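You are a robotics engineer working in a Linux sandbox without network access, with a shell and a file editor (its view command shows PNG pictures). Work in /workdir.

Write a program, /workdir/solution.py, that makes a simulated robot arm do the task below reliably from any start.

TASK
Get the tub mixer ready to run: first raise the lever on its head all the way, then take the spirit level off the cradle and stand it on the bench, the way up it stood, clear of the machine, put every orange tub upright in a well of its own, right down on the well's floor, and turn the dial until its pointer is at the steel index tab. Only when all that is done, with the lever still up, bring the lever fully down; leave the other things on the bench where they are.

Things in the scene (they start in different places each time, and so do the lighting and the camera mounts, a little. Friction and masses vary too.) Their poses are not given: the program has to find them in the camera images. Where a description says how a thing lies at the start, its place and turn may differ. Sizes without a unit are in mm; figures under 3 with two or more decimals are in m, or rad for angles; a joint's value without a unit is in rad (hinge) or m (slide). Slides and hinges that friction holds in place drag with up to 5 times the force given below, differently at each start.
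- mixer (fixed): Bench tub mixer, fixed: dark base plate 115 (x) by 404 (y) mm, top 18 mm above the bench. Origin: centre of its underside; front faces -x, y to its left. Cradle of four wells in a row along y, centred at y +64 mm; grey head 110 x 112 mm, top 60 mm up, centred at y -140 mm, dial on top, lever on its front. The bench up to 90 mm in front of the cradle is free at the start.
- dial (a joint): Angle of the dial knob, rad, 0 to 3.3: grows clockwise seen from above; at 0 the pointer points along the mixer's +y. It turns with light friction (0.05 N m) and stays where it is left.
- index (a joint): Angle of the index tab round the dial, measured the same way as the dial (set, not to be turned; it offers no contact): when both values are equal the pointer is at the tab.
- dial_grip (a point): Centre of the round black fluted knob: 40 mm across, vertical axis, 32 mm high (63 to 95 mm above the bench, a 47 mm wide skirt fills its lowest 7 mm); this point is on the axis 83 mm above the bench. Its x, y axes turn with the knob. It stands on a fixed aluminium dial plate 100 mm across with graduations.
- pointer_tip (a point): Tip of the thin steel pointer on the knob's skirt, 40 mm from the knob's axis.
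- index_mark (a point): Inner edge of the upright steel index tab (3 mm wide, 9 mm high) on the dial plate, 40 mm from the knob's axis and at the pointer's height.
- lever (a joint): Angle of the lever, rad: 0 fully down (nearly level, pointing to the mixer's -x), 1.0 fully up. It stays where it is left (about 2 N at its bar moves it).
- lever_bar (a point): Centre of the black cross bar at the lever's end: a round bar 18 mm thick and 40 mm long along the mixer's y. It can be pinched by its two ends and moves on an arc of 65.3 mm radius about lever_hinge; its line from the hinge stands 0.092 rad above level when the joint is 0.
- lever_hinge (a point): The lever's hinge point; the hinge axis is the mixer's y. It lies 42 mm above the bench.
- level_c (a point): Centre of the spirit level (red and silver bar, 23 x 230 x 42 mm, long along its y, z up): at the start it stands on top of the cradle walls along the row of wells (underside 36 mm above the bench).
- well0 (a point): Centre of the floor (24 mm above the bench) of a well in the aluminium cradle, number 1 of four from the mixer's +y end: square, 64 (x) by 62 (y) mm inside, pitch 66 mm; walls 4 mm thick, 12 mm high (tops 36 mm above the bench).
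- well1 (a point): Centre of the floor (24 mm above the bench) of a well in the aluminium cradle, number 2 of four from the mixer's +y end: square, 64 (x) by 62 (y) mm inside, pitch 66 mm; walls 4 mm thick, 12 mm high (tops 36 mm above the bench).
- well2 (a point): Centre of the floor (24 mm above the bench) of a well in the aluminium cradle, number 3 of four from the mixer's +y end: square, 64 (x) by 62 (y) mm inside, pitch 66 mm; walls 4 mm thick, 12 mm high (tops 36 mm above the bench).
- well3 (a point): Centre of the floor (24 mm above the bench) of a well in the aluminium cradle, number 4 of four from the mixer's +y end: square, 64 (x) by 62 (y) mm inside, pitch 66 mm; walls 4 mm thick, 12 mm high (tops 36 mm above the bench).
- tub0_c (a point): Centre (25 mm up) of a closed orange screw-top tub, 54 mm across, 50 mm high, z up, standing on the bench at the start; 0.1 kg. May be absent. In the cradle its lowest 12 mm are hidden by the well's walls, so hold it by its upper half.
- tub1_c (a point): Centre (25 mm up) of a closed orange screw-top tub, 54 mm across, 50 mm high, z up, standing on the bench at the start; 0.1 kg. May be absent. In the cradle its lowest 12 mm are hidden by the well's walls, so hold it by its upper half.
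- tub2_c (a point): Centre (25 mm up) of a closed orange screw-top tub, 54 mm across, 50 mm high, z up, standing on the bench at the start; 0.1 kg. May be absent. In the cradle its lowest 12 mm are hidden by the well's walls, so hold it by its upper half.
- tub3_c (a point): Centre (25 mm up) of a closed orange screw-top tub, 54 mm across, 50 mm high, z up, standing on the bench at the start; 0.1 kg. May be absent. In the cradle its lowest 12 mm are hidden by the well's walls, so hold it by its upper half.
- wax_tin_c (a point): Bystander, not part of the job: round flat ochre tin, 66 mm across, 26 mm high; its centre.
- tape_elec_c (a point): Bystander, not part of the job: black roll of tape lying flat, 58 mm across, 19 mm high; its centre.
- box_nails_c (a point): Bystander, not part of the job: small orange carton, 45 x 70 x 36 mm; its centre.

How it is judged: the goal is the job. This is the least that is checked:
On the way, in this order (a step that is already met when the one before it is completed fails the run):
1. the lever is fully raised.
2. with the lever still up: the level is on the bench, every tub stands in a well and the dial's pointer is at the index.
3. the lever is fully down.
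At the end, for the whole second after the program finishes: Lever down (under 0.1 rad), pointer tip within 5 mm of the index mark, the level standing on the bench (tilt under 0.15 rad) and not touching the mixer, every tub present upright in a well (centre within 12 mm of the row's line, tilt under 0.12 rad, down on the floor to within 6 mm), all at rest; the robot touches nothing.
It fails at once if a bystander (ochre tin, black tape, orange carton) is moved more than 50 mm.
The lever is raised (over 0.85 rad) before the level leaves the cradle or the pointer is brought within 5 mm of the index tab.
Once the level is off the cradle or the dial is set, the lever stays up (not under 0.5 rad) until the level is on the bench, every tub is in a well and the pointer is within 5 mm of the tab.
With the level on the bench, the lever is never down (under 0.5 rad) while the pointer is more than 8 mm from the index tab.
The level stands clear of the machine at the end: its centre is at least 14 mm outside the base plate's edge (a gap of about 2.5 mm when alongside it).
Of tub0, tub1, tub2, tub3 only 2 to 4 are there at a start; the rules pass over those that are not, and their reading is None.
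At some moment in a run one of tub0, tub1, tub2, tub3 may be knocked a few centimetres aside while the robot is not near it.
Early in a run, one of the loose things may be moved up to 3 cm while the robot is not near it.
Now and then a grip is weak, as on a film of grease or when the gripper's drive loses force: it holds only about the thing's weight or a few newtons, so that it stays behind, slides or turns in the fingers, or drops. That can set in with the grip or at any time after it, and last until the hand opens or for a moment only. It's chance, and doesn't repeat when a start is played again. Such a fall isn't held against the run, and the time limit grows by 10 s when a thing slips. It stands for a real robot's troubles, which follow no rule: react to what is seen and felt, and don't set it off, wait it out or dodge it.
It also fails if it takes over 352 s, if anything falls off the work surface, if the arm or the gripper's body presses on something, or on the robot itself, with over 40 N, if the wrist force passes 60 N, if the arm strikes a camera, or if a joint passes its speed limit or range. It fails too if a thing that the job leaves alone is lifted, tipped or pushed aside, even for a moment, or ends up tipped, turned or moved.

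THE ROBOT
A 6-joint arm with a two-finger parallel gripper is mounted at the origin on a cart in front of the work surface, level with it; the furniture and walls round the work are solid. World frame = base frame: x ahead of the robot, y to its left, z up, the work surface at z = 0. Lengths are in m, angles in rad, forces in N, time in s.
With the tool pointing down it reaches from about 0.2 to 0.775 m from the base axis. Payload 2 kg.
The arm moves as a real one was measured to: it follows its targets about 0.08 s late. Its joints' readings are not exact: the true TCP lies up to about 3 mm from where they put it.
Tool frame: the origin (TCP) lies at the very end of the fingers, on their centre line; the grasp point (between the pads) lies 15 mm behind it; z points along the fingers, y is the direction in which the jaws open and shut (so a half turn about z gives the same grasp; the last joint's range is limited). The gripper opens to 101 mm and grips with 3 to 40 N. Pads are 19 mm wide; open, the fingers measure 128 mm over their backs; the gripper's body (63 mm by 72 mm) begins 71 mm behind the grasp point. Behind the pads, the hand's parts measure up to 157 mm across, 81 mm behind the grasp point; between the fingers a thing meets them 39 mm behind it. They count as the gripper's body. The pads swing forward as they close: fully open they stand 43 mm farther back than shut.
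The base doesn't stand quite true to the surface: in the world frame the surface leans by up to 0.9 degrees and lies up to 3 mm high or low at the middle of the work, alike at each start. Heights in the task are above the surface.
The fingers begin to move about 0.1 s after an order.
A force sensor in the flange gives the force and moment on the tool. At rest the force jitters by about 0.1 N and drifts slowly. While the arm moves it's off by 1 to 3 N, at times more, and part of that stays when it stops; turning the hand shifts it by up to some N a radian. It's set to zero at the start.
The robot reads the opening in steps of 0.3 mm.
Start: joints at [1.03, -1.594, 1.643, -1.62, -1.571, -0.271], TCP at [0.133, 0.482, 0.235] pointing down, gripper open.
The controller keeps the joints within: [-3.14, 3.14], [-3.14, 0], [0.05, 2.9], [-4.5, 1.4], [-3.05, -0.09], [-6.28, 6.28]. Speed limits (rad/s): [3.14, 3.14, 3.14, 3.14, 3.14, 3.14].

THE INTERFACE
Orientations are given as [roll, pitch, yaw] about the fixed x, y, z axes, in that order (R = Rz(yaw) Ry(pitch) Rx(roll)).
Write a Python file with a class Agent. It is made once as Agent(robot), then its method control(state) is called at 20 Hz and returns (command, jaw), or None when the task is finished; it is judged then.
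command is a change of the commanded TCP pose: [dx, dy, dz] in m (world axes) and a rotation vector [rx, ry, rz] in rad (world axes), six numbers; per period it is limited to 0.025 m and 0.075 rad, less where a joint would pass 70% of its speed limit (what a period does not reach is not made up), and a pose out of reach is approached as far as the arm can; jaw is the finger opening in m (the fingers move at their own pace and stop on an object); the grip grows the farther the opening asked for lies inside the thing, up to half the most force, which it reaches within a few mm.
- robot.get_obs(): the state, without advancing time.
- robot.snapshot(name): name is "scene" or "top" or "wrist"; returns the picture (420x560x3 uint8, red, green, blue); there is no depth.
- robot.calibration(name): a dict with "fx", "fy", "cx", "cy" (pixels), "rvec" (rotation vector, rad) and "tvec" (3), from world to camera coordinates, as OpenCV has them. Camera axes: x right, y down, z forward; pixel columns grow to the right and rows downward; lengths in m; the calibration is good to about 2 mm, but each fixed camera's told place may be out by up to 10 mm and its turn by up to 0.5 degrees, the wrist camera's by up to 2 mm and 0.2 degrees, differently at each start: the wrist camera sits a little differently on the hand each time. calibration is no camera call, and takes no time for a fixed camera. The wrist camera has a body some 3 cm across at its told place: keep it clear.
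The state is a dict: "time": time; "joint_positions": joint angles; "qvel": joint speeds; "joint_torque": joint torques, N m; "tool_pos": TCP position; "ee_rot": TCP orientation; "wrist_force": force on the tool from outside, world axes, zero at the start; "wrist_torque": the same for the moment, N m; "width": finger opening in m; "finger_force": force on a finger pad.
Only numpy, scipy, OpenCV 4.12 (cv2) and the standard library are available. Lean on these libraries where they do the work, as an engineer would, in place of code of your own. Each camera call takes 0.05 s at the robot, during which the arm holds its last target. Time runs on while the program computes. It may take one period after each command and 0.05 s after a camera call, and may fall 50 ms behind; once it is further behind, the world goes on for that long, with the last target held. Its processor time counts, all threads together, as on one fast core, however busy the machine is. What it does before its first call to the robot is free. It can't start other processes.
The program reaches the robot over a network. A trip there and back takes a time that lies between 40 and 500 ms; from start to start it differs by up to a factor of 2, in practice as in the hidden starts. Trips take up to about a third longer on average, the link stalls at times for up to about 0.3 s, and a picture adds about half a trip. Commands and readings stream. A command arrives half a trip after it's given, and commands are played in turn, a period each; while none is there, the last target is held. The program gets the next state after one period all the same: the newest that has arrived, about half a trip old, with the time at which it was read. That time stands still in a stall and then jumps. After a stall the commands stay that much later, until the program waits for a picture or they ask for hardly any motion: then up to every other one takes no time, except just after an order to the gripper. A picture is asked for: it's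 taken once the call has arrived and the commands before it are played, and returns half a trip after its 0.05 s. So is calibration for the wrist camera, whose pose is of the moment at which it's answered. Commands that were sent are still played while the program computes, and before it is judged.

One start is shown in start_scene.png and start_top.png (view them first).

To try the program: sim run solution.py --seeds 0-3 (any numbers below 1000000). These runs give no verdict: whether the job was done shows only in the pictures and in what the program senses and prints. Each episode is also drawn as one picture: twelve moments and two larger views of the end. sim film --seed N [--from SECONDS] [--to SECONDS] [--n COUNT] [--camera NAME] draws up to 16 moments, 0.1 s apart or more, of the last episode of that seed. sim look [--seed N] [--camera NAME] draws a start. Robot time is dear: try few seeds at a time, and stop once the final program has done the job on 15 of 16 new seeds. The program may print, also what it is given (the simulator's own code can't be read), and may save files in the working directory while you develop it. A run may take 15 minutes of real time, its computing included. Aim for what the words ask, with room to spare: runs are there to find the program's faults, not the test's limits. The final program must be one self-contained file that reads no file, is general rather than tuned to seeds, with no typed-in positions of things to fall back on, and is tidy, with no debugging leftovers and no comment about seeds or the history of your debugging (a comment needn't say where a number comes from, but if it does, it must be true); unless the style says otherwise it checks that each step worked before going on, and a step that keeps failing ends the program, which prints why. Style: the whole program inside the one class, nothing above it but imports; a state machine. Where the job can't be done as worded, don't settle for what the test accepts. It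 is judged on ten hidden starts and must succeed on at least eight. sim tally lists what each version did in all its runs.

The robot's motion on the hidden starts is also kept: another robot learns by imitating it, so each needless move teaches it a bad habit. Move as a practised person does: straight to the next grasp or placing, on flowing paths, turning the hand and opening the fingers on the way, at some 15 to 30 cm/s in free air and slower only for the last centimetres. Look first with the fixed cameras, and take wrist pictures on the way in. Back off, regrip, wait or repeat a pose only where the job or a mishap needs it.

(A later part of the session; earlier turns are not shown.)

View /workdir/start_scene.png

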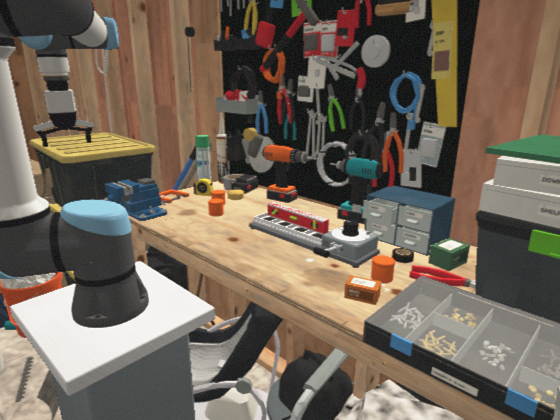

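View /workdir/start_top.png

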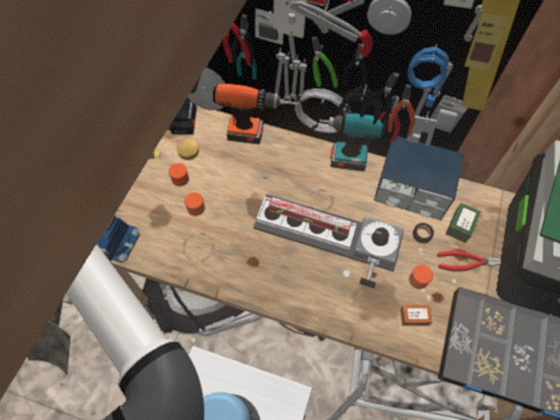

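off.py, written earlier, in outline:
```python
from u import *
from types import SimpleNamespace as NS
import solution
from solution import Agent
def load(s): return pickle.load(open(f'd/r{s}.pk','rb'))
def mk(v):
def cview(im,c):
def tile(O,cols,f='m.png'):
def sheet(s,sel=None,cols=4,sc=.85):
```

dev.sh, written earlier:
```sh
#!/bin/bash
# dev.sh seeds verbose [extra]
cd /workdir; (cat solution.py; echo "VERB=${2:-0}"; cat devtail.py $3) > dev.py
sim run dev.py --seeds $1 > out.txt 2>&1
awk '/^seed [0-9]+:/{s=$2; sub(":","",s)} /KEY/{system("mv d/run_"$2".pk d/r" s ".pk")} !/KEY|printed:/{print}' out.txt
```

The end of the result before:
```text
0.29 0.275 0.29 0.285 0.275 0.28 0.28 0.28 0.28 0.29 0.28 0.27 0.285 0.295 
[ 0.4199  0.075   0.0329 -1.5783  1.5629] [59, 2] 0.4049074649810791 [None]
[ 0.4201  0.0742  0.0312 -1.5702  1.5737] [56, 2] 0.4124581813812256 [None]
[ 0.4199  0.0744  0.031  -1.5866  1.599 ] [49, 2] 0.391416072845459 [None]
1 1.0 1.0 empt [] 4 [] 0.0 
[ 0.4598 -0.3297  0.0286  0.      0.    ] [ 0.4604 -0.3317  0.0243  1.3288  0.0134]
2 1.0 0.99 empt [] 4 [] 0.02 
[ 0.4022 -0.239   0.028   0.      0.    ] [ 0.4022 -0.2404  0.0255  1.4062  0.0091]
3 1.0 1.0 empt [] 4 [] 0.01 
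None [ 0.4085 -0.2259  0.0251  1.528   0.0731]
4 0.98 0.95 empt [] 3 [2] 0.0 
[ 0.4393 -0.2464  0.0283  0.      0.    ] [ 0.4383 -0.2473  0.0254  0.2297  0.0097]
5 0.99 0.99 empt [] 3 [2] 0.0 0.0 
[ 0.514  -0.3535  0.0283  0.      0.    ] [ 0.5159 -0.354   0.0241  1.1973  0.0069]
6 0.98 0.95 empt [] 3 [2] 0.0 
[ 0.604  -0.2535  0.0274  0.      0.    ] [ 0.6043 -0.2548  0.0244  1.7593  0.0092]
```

```bash
cd /workdir; cat > x_drop.py <<'E'
_cmd=Base.command
def command(s,pose):
    step,jaw=_cmd(s,pose)
    if not hasattr(s,'nd'):
        s.nd=0; s.opn=0; s.rng=np.random.default_rng(); s.dd=None
    if s.state=='place_tub' and s.jaw<.06 and s.nd<NDROP and s.opn==0 and len(s.filled)>=s.nd:
        if s.dd is None: s.dd=s.rng.uniform(*DIST)
        if getattr(s,'gl',None) is not None and s.apart(s.pose,s.gl)<s.dd and s.pose[2]>.07:
            s.opn=7; s.nd+=1; print('  FORCED DROP at %.0f mm, t=%.1f'%(s.dd*1e3,s.obs['time'])); s.dd=None; s.gl=None
    if s.opn>0: s.opn-=1; jaw=max(jaw,.06)
    return step,jaw
def tub_route(s,goal):
    s.gl=goal; return Base.tub_route(s,goal)
Agent.command=command; Agent.tub_route=tub_route
NDROP=2; DIST=(.03,.13)
E
./dev.sh 7-9 0; ./dev.sh 10-13 1 x_drop.py | grep -E "seed|peaks|DROP|again|Stopped|fallen|spot|Trace|Error|find_tub|stand_tub|survey_tubs"
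```

```text
seed 7: ran (58.51 s, 0.42 s of it while the program computed)
  peaks (forces smoothed over 0.04 s; joint_speed as a share of its limit): {'wrist_N': 14.32, 'joint_speed': 0.44}
seed 8: ran (59.48 s, 0.33 s of it while the program computed)
  peaks (forces smoothed over 0.04 s; joint_speed as a share of its limit): {'wrist_N': 27.52, 'joint_speed': 0.43}
    the level slipped; trying again
seed 9: ran (48.89 s, 0.33 s of it while the program computed)
  peaks (forces smoothed over 0.04 s; joint_speed as a share of its limit): {'wrist_N': 13.11, 'joint_speed': 0.43}
seed 7 drawn, picture: /workdir/pics/film_50_7.png
seed 8 drawn, picture: /workdir/pics/film_50_8.png
seed 9 drawn, picture: /workdir/pics/film_50_9.png
3 run
seed 10: ran (126.12 s, 3.27 s of it while the program computed)
  peaks (forces smoothed over 0.04 s; joint_speed as a share of its limit): {'wrist_N': 50.58, 'joint_speed': 0.47}
      FORCED DROP at 91 mm, t=20.7
    a tub slipped; trying again
    21.73 > find_tub
    23.26   fit_fallen_tub [ 0.631   0.0634  0.05   -0.1996  1.6005]
    23.26 > pick_fallen_tub
    23.26   choose_fallen_yaw -0.1996
    25.72   fit_fallen_tub [ 0.6335  0.0648  0.0592 -0.1731  1.6067]
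    25.72   choose_fallen_yaw -0.1731
    28.12 > stand_tub
    28.12   choose_standing_spot [0.435  0.0864 0.0271 0.     0.    ]
    a tub had to be turned; trying again
      FORCED DROP at 39 mm, t=48.0
    a tub is not down in its well; trying again
    51.21 > find_tub
    52.73   fit_fallen_tub [ 0.623  -0.0118  0.0496 -0.1249  1.4767]
    52.73 > pick_fallen_tub
    52.73   choose_fallen_yaw 1.4459
    54.12   fit_fallen_tub [ 0.6208 -0.0104  0.054  -0.1905  1.6227]
    54.12   choose_fallen_yaw 1.3803
    56.44 > stand_tub
    56.44   choose_standing_spot [0.435  0.0864 0.0271 0.     0.    ]
    a tub had to be turned; trying again
    a tub is not standing where expected; trying again
    61.76 > find_tub
    62.88   fit_fallen_tub [ 0.4325  0.0863  0.0294 -0.0102  1.6954]
    62.88 > pick_fallen_tub
    62.88   choose_fallen_yaw -0.0102
    65.15   fit_fallen_tub [0.436  0.0872 0.0321 0.0353 1.602 ]
    65.15   choose_fallen_yaw 0.0353
    67.53 > stand_tub
    67.53   choose_standing_spot [0.435  0.0864 0.0271 0.     0.    ]
    a tub had to be turned; trying again
    a tub is no longer seen in its well; trying again
    100.38 > find_tub
    102.75   fit_fallen_tub None
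    a tub is missing; trying again
    102.75 > survey_tubs
    105.94 > find_tub
    109.05   fit_fallen_tub [0.336  0.0491 0.0136 1.8717 0.    ]
    109.05 > pick_fallen_tub
    109.05   choose_fallen_yaw 1.3904
    110.58   fit_fallen_tub [ 0.336   0.0513  0.0208 -0.6865  0.0461]
    110.58   choose_fallen_yaw 1.3904
    a tub is not down in its well; trying again
    116.17 > find_tub
seed 11: ran (69.14 s, 1.07 s of it while the program computed)
  peaks (forces smoothed over 0.04 s; joint_speed as a share of its limit): {'wrist_N': 19.44, 'joint_speed': 0.43}
      FORCED DROP at 73 mm, t=20.8
    a tub slipped; trying again
    21.75 > find_tub
    23.15   fit_fallen_tub [0.5805 0.072  0.0571 1.3312 1.6178]
    23.15 > pick_fallen_tub
    23.15   choose_fallen_yaw 1.3312
    24.48   fit_fallen_tub [0.5808 0.0715 0.0558 1.3358 1.6044]
    24.48   choose_fallen_yaw 1.3358
    26.80 > stand_tub
    26.80   choose_standing_spot [0.35   0.0349 0.0269 0.     0.    ]
    a tub had to be turned; trying again
      FORCED DROP at 127 mm, t=43.3
    a tub slipped; trying again
seed 12: stopped at 19.82 s: the force at the wrist passed 60 N (19.82 s, 0.27 s of it while the program computed)
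  peaks (forces smoothed over 0.04 s; joint_speed as a share of its limit): {'wrist_N': 60.35, 'joint_speed': 0.41}
      FORCED DROP at 92 mm, t=18.7
seed 13: stopped at 31.39 s: the force at the wrist passed 60 N (31.39 s, 0.32 s of it while the program computed)
  peaks (forces smoothed over 0.04 s; joint_speed as a share of its limit): {'wrist_N': 61.66, 'joint_speed': 0.39}
      FORCED DROP at 98 mm, t=19.7
    a tub slipped; trying again
    20.73 > find_tub
      FORCED DROP at 80 mm, t=30.1
seed 10 drawn, picture: /workdir/pics/film_54_10.png
seed 11 drawn, picture: /workdir/pics/film_54_11.png
seed 12 drawn, picture: /workdir/pics/film_54_12.png
seed 13 drawn, picture: /workdir/pics/film_54_13.png
```

```bash
cd /workdir; sim film --seed 12 --from 18.7 --to 19.82 --n 12 --camera wrist; sim film --seed 13 --from 30.2 --to 31.39 --n 12 --camera wrist; python3 -c "
from off import *
sheet(10,range(6,40),cols=6,sc=.58)
L=load(10)['log']
for st,o,p,j in L:
  if np.linalg.norm(o['wrist_force'])>25: print(st,round(o['time'],2),o['wrist_force'],o['tool_pos'])
trace(8,12.6,14.6,2)"; ls -t pics | head -3
```

View /workdir/m.png

```text
picture: /workdir/pics/part_0_12.png
picture: /workdir/pics/part_1_13.png
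place_tub 48.98 [-7.9916  1.3576 29.0994] [ 0.622  -0.0082  0.0568]
place_tub 49.03 [-8.8325  2.0625 35.4398] [ 0.6228 -0.0083  0.0561]
place_tub 49.08 [-10.8464   2.2346  42.8701] [ 0.6231 -0.0084  0.0557]
place_tub 49.12 [-11.4163   2.0046  42.195 ] [ 0.6233 -0.0084  0.0557]
place_tub 49.17 [-11.2561   1.9549  41.3722] [ 0.6233 -0.0084  0.0558]
place_tub 49.22 [-11.2326   1.9019  41.1323] [ 0.6233 -0.0084  0.0558]
place_tub 49.27 [-11.264    1.8979  40.9963] [ 0.6233 -0.0084  0.0558]
place_tub 49.32 [-11.2082   1.7697  40.9315] [ 0.6233 -0.0084  0.0558]
place_tub 49.34 [-10.9139   1.7399  41.0391] [ 0.6233 -0.0084  0.0558]
place_tub 49.42 [-11.2953   1.785   41.2301] [ 0.6234 -0.0084  0.0558]
place_tub 49.47 [-11.2738   1.683   40.6749] [ 0.6234 -0.0084  0.0557]
place_tub 49.52 [-11.1194   2.109   47.829 ] [ 0.6236 -0.0084  0.0551]
place_tub 49.58 [-9.0004  2.2808 51.2138] [ 0.6241 -0.0085  0.0538]
place_tub 49.62 [-7.1464  1.6295 50.499 ] [ 0.6244 -0.0085  0.0522]
place_tub 49.67 [-5.9632  2.3017 50.2454] [ 0.6247 -0.0086  0.0504]
place_tub 49.72 [-5.2149  2.248  50.8803] [ 0.6248 -0.0086  0.0494]
place_tub 49.77 [-4.9007  1.8314 50.072 ] [ 0.6249 -0.0086  0.0486]
place_tub 49.83 [-5.8182  2.5504 51.0304] [ 0.625  -0.0086  0.0485]
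place_tub 49.86 [-5.9202  2.7011 50.7764] [ 0.625  -0.0086  0.0485]
place_tub 49.89 [-5.9406  2.5149 50.7423] [ 0.625  -0.0086  0.0485]
place_tub 49.98 [-5.5857  2.7623 50.5503] [ 0.625  -0.0086  0.0485]
place_tub 50.02 [-5.4844  2.5445 50.744 ] [ 0.625  -0.0086  0.0485]
place_tub 50.06 [-5.5419  2.6663 50.5388] [ 0.625  -0.0086  0.0485]
place_tub 50.12 [-5.4765  2.5281 50.4656] [ 0.625  -0.0086  0.0485]
place_tub 50.17 [-5.7012  2.4684 50.5616] [ 0.625  -0.0086  0.0485]
place_tub 50.23 [-5.4732  2.4496 50.472 ] [ 0.625  -0.0086  0.0485]
place_tub 50.27 [-5.4695  2.5264 50.5283] [ 0.625  -0.0086  0.0485]
place_tub 50.33 [-5.542   2.6424 50.2714] [ 0.625  -0.0086  0.0485]
place_tub 50.38 [-5.6722  2.6329 50.5111] [ 0.625  -0.0086  0.0485]
place_tub 50.42 [-5.472   2.8474 50.6062] [ 0.625  -0.0086  0.0485]
place_tub 50.47 [-5.6928  2.4557 50.2898] [ 0.625  -0.0086  0.0485]
place_tub 50.51 [-5.6553  2.6769 50.3503] [ 0.625  -0.0086  0.0485]
place_tub 50.57 [-5.6687  2.4923 50.588 ] [ 0.625  -0.0086  0.0485]
place_tub 50.6 [-5.665   2.3878 50.4105] [ 0.625  -0.0086  0.0485]
place_tub 50.67 [-5.547   2.5346 50.7183] [ 0.625  -0.0086  0.0485]
place_tub 50.73 [-5.4307  2.4988 50.4559] [ 0.625  -0.0086  0.0485]
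place_tub 50.77 [-5.5133  2.4552 50.5486] [ 0.625  -0.0086  0.0485]
place_level 12.64 [584.8 136.2  56.1] [-1.7 -0.5 26.5] yaw 1.70 j 21.8 w 22.7 f 13.1 [ 1.9 -0.5 -1.6] 0.02
place_level 12.74 [584.5 136.2  58. ] [-9.  -3.  27.5] yaw 1.70 j 21.8 w 22.7 f 12.9 [ 2.5 -0.4 -2.8] 0.04
place_level 12.84 [584.5 136.1  63.8] [-22.9  -7.5  18.6] yaw 1.70 j 21.8 w 22.4 f 11.8 [ 2.1 -0.7 -2.5] 0.02
place_level 12.93 [584.5 136.1  73.2] [-44.1 -14.3   4.3] yaw 1.70 j 21.8 w 22.4 f 10.0 [ 3.4  0.3 -2.2] 0.04
place_level 13.04 [581.9 135.2  83. ] [-61.3 -19.7 -10.2] yaw 1.71 j 21.8 w 21.9 f 0.0 [ 2.9 -0.4 -0.3] 0.02
place_level 13.14 [573.4 132.4  84.9] [-60.8 -19.5 -14.1] yaw 1.71 j 21.8 w 21.9 f 0.0 [3.9 0.1 0.6] 0.03
place_level 13.24 [558.  127.4  81.6] [-45.4 -14.6 -10.8] yaw 1.71 j 21.8 w 21.9 f 0.0 [ 3.3 -0.5 -0.4] 0.04
place_level 13.34 [536.6 120.5  76.6] [-24.   -7.7  -5.7] yaw 1.71 j 21.8 w 21.9 f 0.0 [ 1.5  0.3 -0.5] 0.03
place_level 13.43 [520.5 115.4  72.8] [-7.9 -2.6 -2. ] yaw 1.71 j 21.8 w 21.9 f 0.0 [ 0.7 -0.8  0.2] 0.03
place_level 13.54 [513.1 113.1  71.1] [-0.5 -0.2 -0.2] yaw 1.71 j 45.0 w 21.9 f 0.0 [ 1.9 -1.  -0.1] 0.03
place_level 13.63 [512.6 112.8  71. ] [-0.   0.  -0.1] yaw 1.71 j 45.0 w 21.9 f 0.0 [ 2.3 -0.1  0.3] 0.03
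place_level 13.74 [512.6 112.8  70.9] [-0.  0. -0.] yaw 1.71 j 45.0 w 21.9 f 0.0 [ 2.1 -0.2  0.1] 0.03
pick_level  13.84 [512.6 112.8  70.8] [ 0.  -0.   1.9] yaw 1.71 j 45.0 w 25.8 f 0.0 [2.1 0.3 0.2] 0.03
pick_level  13.93 [512.6 112.8  70.8] [ 0.  -0.   9.6] yaw 1.71 j 45.0 w 36.4 f 0.0 [2.  0.2 0.4] 0.04
pick_level  14.04 [512.5 112.8  71.1] [ 0.7  0.  24.2] yaw 1.69 j 45.0 w 44.9 f 0.0 [ 2.2  0.5 -0.1] 0.02
pick_level  14.13 [512.4 112.8  73.5] [ 3.8  0.1 34.8] yaw 1.62 j 45.0 w 44.9 f 0.0 [ 1.4 -0.1 -0.8] 0.03
pick_level  14.24 [512.4 112.8  82.9] [ 8.6  0.1 33.7] yaw 1.51 j 45.0 w 44.9 f 0.0 [ 2.4 -0.5 -1.3] 0.03
pick_level  14.33 [513.6 112.9  96.2] [12.8  0.1 27.2] yaw 1.38 j 45.0 w 44.9 f 0.0 [1.9 0.1 0.6] 0.04
pick_level  14.43 [516.9 112.9 108.8] [14.8  0.2 21.6] yaw 1.25 j 45.0 w 44.9 f 0.0 [ 1.6 -0.3 -0.3] 0.02
pick_level  14.53 [521.6 113.  117.2] [15.5  0.2 20.1] yaw 1.13 j 45.0 w 44.9 f 0.0 [0.9 0.6 0.4] 0.02
part_1_13.png
part_0_12.png
film_54_13.png
```

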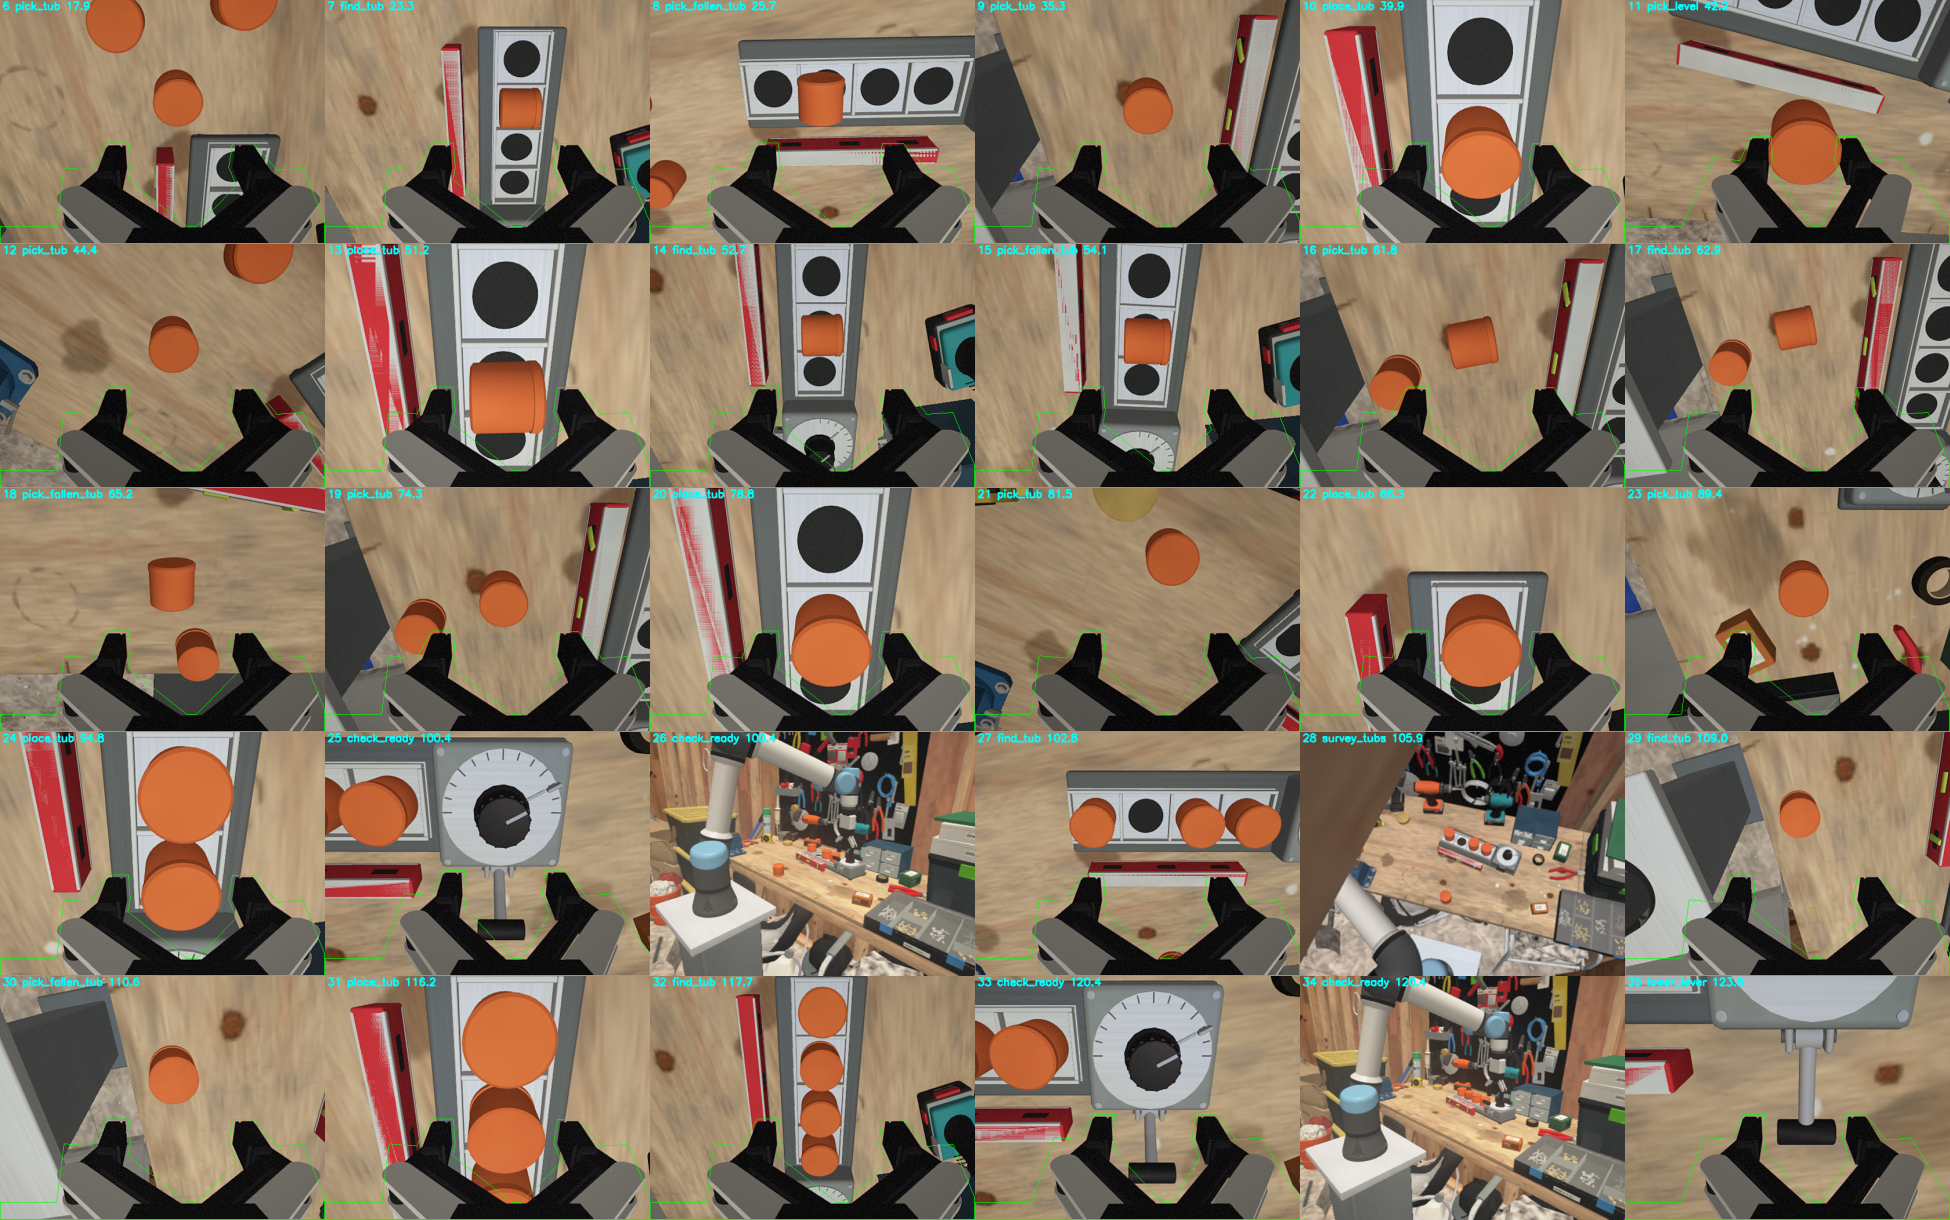

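View /workdir/pics/part_0_12.png

View /workdir/pics/part_1_13.png

```bash
cd /workdir; cp d/r10.pk d/inv.pk; python3 -c "
from off import *
trace(10,47.9,49.2); trace(7,18.5,21.8,2)"
```

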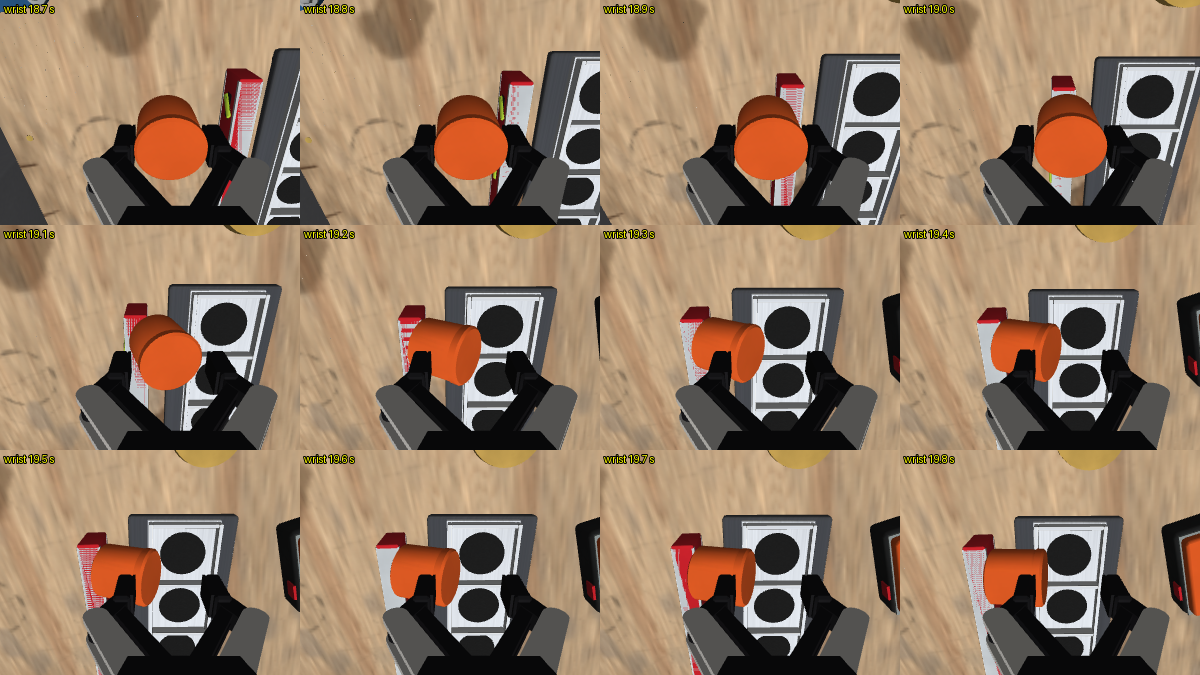

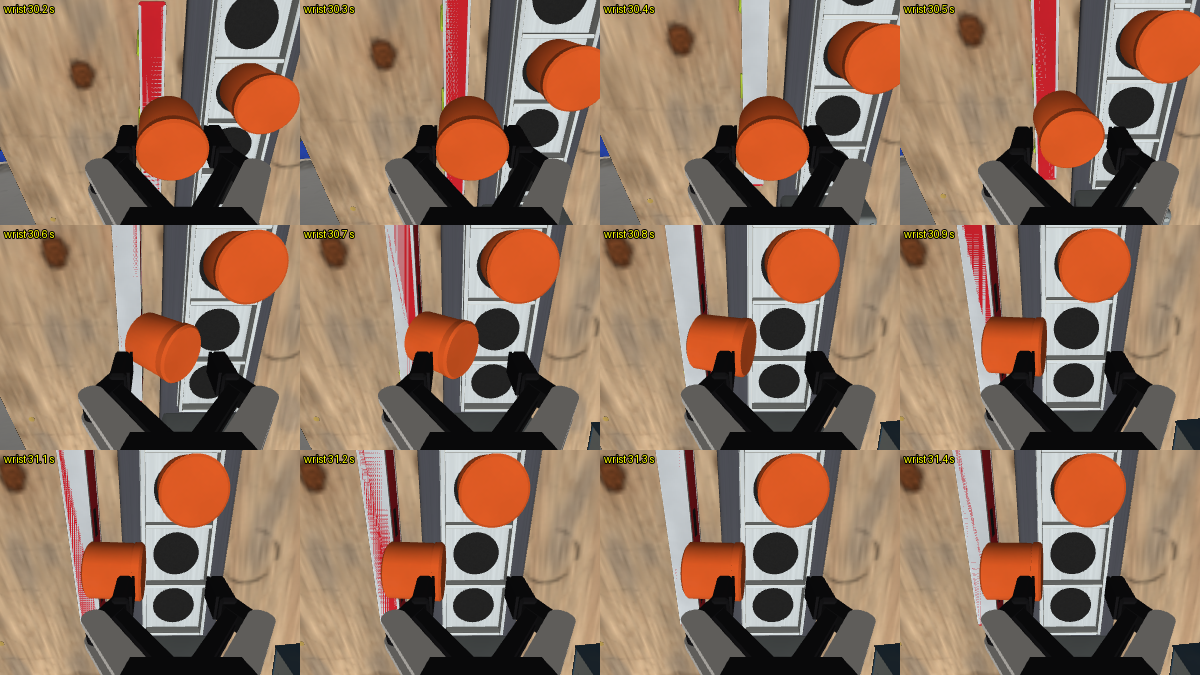

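```text
place_tub   47.92 [538.2  73.5  79. ] [ 13.6 -66.5   0.1] yaw 1.26 j 52.5 w 53.1 f 13.2 [-0.8 -0.4 -1.1] 0.0
place_tub   47.98 [538.2  60.8  79. ] [ 21.4 -57.4   0.1] yaw 1.28 j 52.5 w 53.1 f 13.2 [-0.9 -0.5 -0.3] 0.01
place_tub   48.02 [538.1  48.6  79. ] [ 31.1 -47.3   0.1] yaw 1.30 j 52.5 w 53.1 f 13.2 [-1.4 -0.7 -0.6] -0.0
place_tub   48.03 [538.1  46.7  79. ] [ 42.2 -47.3   0.1] yaw 1.32 j 52.5 w 53.1 f 13.2 [-1.4  0.  -1. ] 0.0
place_tub   48.03 [538.1  46.7  79. ] [ 53.4 -49.4   0.1] yaw 1.34 j 52.5 w 53.1 f 13.2 [-1.4  0.  -1. ] 0.0
place_tub   48.14 [539.8  24.8  79. ] [ 61.7 -29.3  -0.3] yaw 1.36 j 52.5 w 53.1 f 13.2 [-1.8 -1.  -0.9] -0.01
place_tub   48.23 [545.6  13.2  79. ] [ 63.9 -19.1  -2. ] yaw 1.37 j 52.5 w 53.1 f 13.2 [-0.7 -0.1 -0.8] -0.0
place_tub   48.27 [549.2   9.2  79.1] [ 66.2 -16.2  -4.8] yaw 1.38 j 52.5 w 53.1 f 13.2 [ 1.5 -1.9 -0.7] -0.01
place_tub   48.33 [551.9   6.9  78.9] [ 67.3 -14.5  -8.4] yaw 1.39 j 52.5 w 53.1 f 13.2 [-2.2  0.4 -1.2] -0.01
place_tub   48.37 [554.6   5.7  78.9] [ 66.4 -13.7 -12.5] yaw 1.39 j 52.5 w 53.1 f 13.2 [-3.   0.3 -1.2] -0.03
place_tub   48.41 [560.4   3.7  79.1] [ 61.2 -11.8 -16.2] yaw 1.39 j 52.5 w 53.1 f 13.2 [-2.9 -0.2 -1.5] -0.02
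place_tub   48.48 [573.2   0.8  79.2] [ 48.4  -8.9 -19.4] yaw 1.39 j 52.5 w 53.1 f 13.2 [-1.5  1.2  0.1] -0.04
place_tub   48.52 [584.   -1.3  79.2] [ 37.6  -6.8 -22.4] yaw 1.39 j 52.5 w 53.1 f 13.2 [ 0.1 -0.  -0.3] -0.02
place_tub   48.58 [594.6  -3.3  79. ] [ 27.   -4.8 -24.4] yaw 1.39 j 52.5 w 57.1 f 0.0 [-0.1 -0.4  1.3] -0.04
place_tub   48.62 [602.4  -4.7  78.3] [ 19.2  -3.4 -25.2] yaw 1.39 j 52.5 w 59.9 f 0.0 [ 0.8 -0.2  0.9] -0.01
place_tub   48.67 [611.1  -6.3  76. ] [ 10.5  -1.8 -23.7] yaw 1.39 j 52.5 w 59.9 f 0.0 [ 0.6 -1.2  0.5] -0.02
place_tub   48.71 [614.8  -7.   74. ] [  6.8  -1.1 -21.7] yaw 1.39 j 52.5 w 59.9 f 0.0 [ 0.4 -1.3  0.3] -0.02
place_tub   48.77 [619.1  -7.7  69.7] [  2.6  -0.4 -17.4] yaw 1.39 j 52.5 w 59.9 f 0.0 [ 0.5 -0.8  0.3] -0.04
place_tub   48.83 [620.9  -8.   65.2] [  0.8  -0.1 -12.9] yaw 1.39 j 52.5 w 59.9 f 0.0 [-0.5 -0.6  0.4] -0.02
place_tub   48.86 [621.3  -8.1  63. ] [  0.3  -0.  -10.7] yaw 1.39 j 52.5 w 59.9 f 0.0 [-0.1 -0.4  0.2] -0.01
place_tub   48.89 [621.4  -8.1  60.8] [ 0.2 -0.  -8.5] yaw 1.39 j 52.5 w 59.6 f 0.0 [-0.3 -0.8  0.8] -0.03
place_tub   48.98 [622.   -8.2  56.8] [-0.4  0.1 -4.5] yaw 1.39 j 52.5 w 53.4 f 13.9 [-8.   1.4 29.1] -0.05
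place_tub   49.03 [622.8  -8.3  56.1] [-1.2  0.2 -3.8] yaw 1.39 j 52.5 w 53.4 f 17.5 [-8.8  2.1 35.4] -0.0
place_tub   49.08 [623.1  -8.4  55.7] [-1.5  0.2 -3.4] yaw 1.39 j 52.5 w 53.4 f 19.7 [-10.8   2.2  42.9] -0.04
place_tub   49.12 [623.3  -8.4  55.7] [-1.7  0.3 -3.8] yaw 1.39 j 52.5 w 53.4 f 19.6 [-11.4   2.   42.2] -0.05
place_tub   49.17 [623.3  -8.4  55.8] [-1.7  0.3 -5. ] yaw 1.39 j 52.5 w 53.4 f 19.5 [-11.3   2.   41.4] -0.07
pick_tub    18.50 [587.6 195.7 121.6] [  6.3   3.4 -69.1] yaw 1.43 j 76.0 w 76.1 f 0.0 [-0.1 -0.1  1.6] 0.01
pick_tub    18.60 [589.7 196.8 105.3] [  4.4   2.5 -64.3] yaw 1.43 j 76.0 w 76.1 f 0.0 [-0.1 -0.1  0.2] -0.0
pick_tub    18.69 [591.8 197.9  84.3] [  2.3   1.3 -49.9] yaw 1.43 j 76.0 w 76.1 f 0.0 [-0.3  0.8  0. ] 0.01
pick_tub    18.78 [593.2 198.8  63.5] [  0.9   0.5 -35. ] yaw 1.43 j 76.0 w 76.1 f 0.0 [-0.1  0.4 -0.7] 0.0
pick_tub    18.89 [593.7 199.2  46.2] [  0.4   0.1 -23.4] yaw 1.43 j 76.0 w 76.1 f 0.0 [-0.9  0.1  0.3] 0.02
pick_tub    19.00 [593.9 199.2  37. ] [  0.2   0.  -17.2] yaw 1.43 j 76.0 w 76.1 f 0.0 [-0.  -0.1 -0.5] 0.0
pick_tub    19.09 [594.1 199.2  31.4] [  0.    0.  -11.9] yaw 1.43 j 52.5 w 76.1 f 0.0 [ 0.6  0.1 -0.1] -0.01
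pick_tub    19.20 [594.1 199.2  25.1] [ 0.   0.  -5.6] yaw 1.43 j 52.5 w 76.1 f 0.0 [ 0.4  0.3 -0.4] -0.01
pick_tub    19.30 [594.  199.2  20.8] [ 0.1  0.  -1.4] yaw 1.43 j 52.5 w 76.1 f 0.0 [ 0.2  0.1 -0.2] -0.0
pick_tub    19.40 [594.  199.2  19.5] [ 0.1  0.  -0. ] yaw 1.43 j 52.5 w 76.1 f 0.0 [-0.2  0.2  0.2] -0.01
pick_tub    19.49 [594.1 199.2  19.4] [0. 0. 0.] yaw 1.43 j 52.5 w 67.9 f 0.0 [-0.   0.3  0.1] -0.0
pick_tub    19.60 [594.1 199.2  19.4] [ 0. -0.  0.] yaw 1.43 j 52.5 w 54.0 f 0.0 [-0.2  0.6 -0. ] 0.0
place_tub   19.68 [594.2 199.3  19.6] [-0.1 -0.   1.4] yaw 1.43 j 52.5 w 53.1 f 12.8 [-0.4  0.8  1.8] -0.01
place_tub   19.80 [594.2 199.3  19.6] [-0.1 -0.   6.2] yaw 1.43 j 52.5 w 53.1 f 12.8 [-0.5  0.4  1.7] 0.01
place_tub   19.90 [594.2 199.3  19.6] [-0.1 -0.  16.7] yaw 1.43 j 52.5 w 53.1 f 12.8 [-0.3  0.4  1.7] -0.0
place_tub   20.00 [594.  199.2  20.1] [ 0.2 -0.2 33.3] yaw 1.43 j 52.5 w 53.1 f 13.2 [-0.6  0.4 -1.3] 0.0
place_tub   20.09 [593.9 199.2  23. ] [ 0.6 -4.8 45.4] yaw 1.43 j 52.5 w 53.1 f 13.2 [-0.2  0.9 -1.3] -0.0
place_tub   20.18 [593.8 199.2  29.6] [  1.4 -15.7  47.2] yaw 1.43 j 52.5 w 53.1 f 13.1 [ 0.7  0.8 -2.2] -0.0
place_tub   20.29 [593.8 199.1  44.3] [  2.6 -33.5  34.8] yaw 1.43 j 52.5 w 53.1 f 13.2 [-1.3  0.7 -1.8] 0.0
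place_tub   20.40 [594.3 196.6  62.3] [  3.8 -55.8  16.8] yaw 1.43 j 52.5 w 53.1 f 13.2 [-0.3  2.1 -1.3] 0.0
place_tub   20.50 [595.  188.4  73.6] [  5.  -74.5   5.6] yaw 1.43 j 52.5 w 53.1 f 13.2 [-0.9  1.1 -1.2] -0.0
place_tub   20.60 [596.  173.5  78.4] [  5.8 -86.5   0.7] yaw 1.43 j 52.5 w 53.1 f 13.2 [ 0.3  1.  -0.5] -0.0
place_tub   20.70 [597.4 151.5  79.1] [  6.2 -91.5   0. ] yaw 1.43 j 52.5 w 53.1 f 13.2 [-1.1  0.4 -1.5] -0.02
place_tub   20.80 [599.2 125.3  79. ] [  6.3 -92.1   0.1] yaw 1.43 j 52.5 w 53.1 f 13.2 [ 1.1  1.  -0.5] -0.01
place_tub   20.90 [601.1  98.3  79. ] [  6.3 -92.1   0.1] yaw 1.43 j 52.5 w 53.1 f 13.2 [-0.8  2.2 -0.8] 0.01
place_tub   21.00 [603.   71.3  79. ] [  6.2 -91.    0.1] yaw 1.43 j 52.5 w 53.1 f 13.2 [-0.2  1.6 -1.5] 0.0
place_tub   21.10 [604.8  44.4  79. ] [  5.7 -83.9  -1.5] yaw 1.43 j 52.5 w 53.1 f 13.2 [-0.3  0.8 -1. ] -0.0
place_tub   21.19 [606.5  19.7  79. ] [  4.8 -70.4  -7.6] yaw 1.43 j 52.5 w 53.1 f 13.2 [-0.   0.9 -1.2] -0.01
place_tub   21.30 [608.5  -9.   79. ] [  3.1 -44.9 -15.4] yaw 1.43 j 52.5 w 53.1 f 13.2 [ 0.5  0.9 -1.9] -0.01
place_tub   21.39 [610.  -30.   78.5] [  1.6 -24.  -21. ] yaw 1.43 j 52.5 w 53.1 f 13.2 [ 0.2  0.4 -1.1] 0.0
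place_tub   21.50 [611.1 -46.5  74.1] [  0.4  -7.5 -22.6] yaw 1.43 j 52.5 w 53.1 f 13.2 [-0.7 -0.4  0.1] 0.0
place_tub   21.60 [611.4 -52.9  66.7] [  0.1  -1.1 -20.4] yaw 1.43 j 52.5 w 53.1 f 13.2 [-0.6 -0.3 -1.3] 0.02
place_tub   21.70 [611.4 -54.   59.9] [  0.1   0.  -16. ] yaw 1.43 j 52.5 w 53.1 f 13.2 [-0.3 -0.7 -0.4] 0.0
place_tub   21.80 [611.4 -54.   53.8] [  0.1   0.  -10.2] yaw 1.43 j 52.5 w 53.1 f 13.2 [-0.1 -0.4 -0.8] 0.01
```

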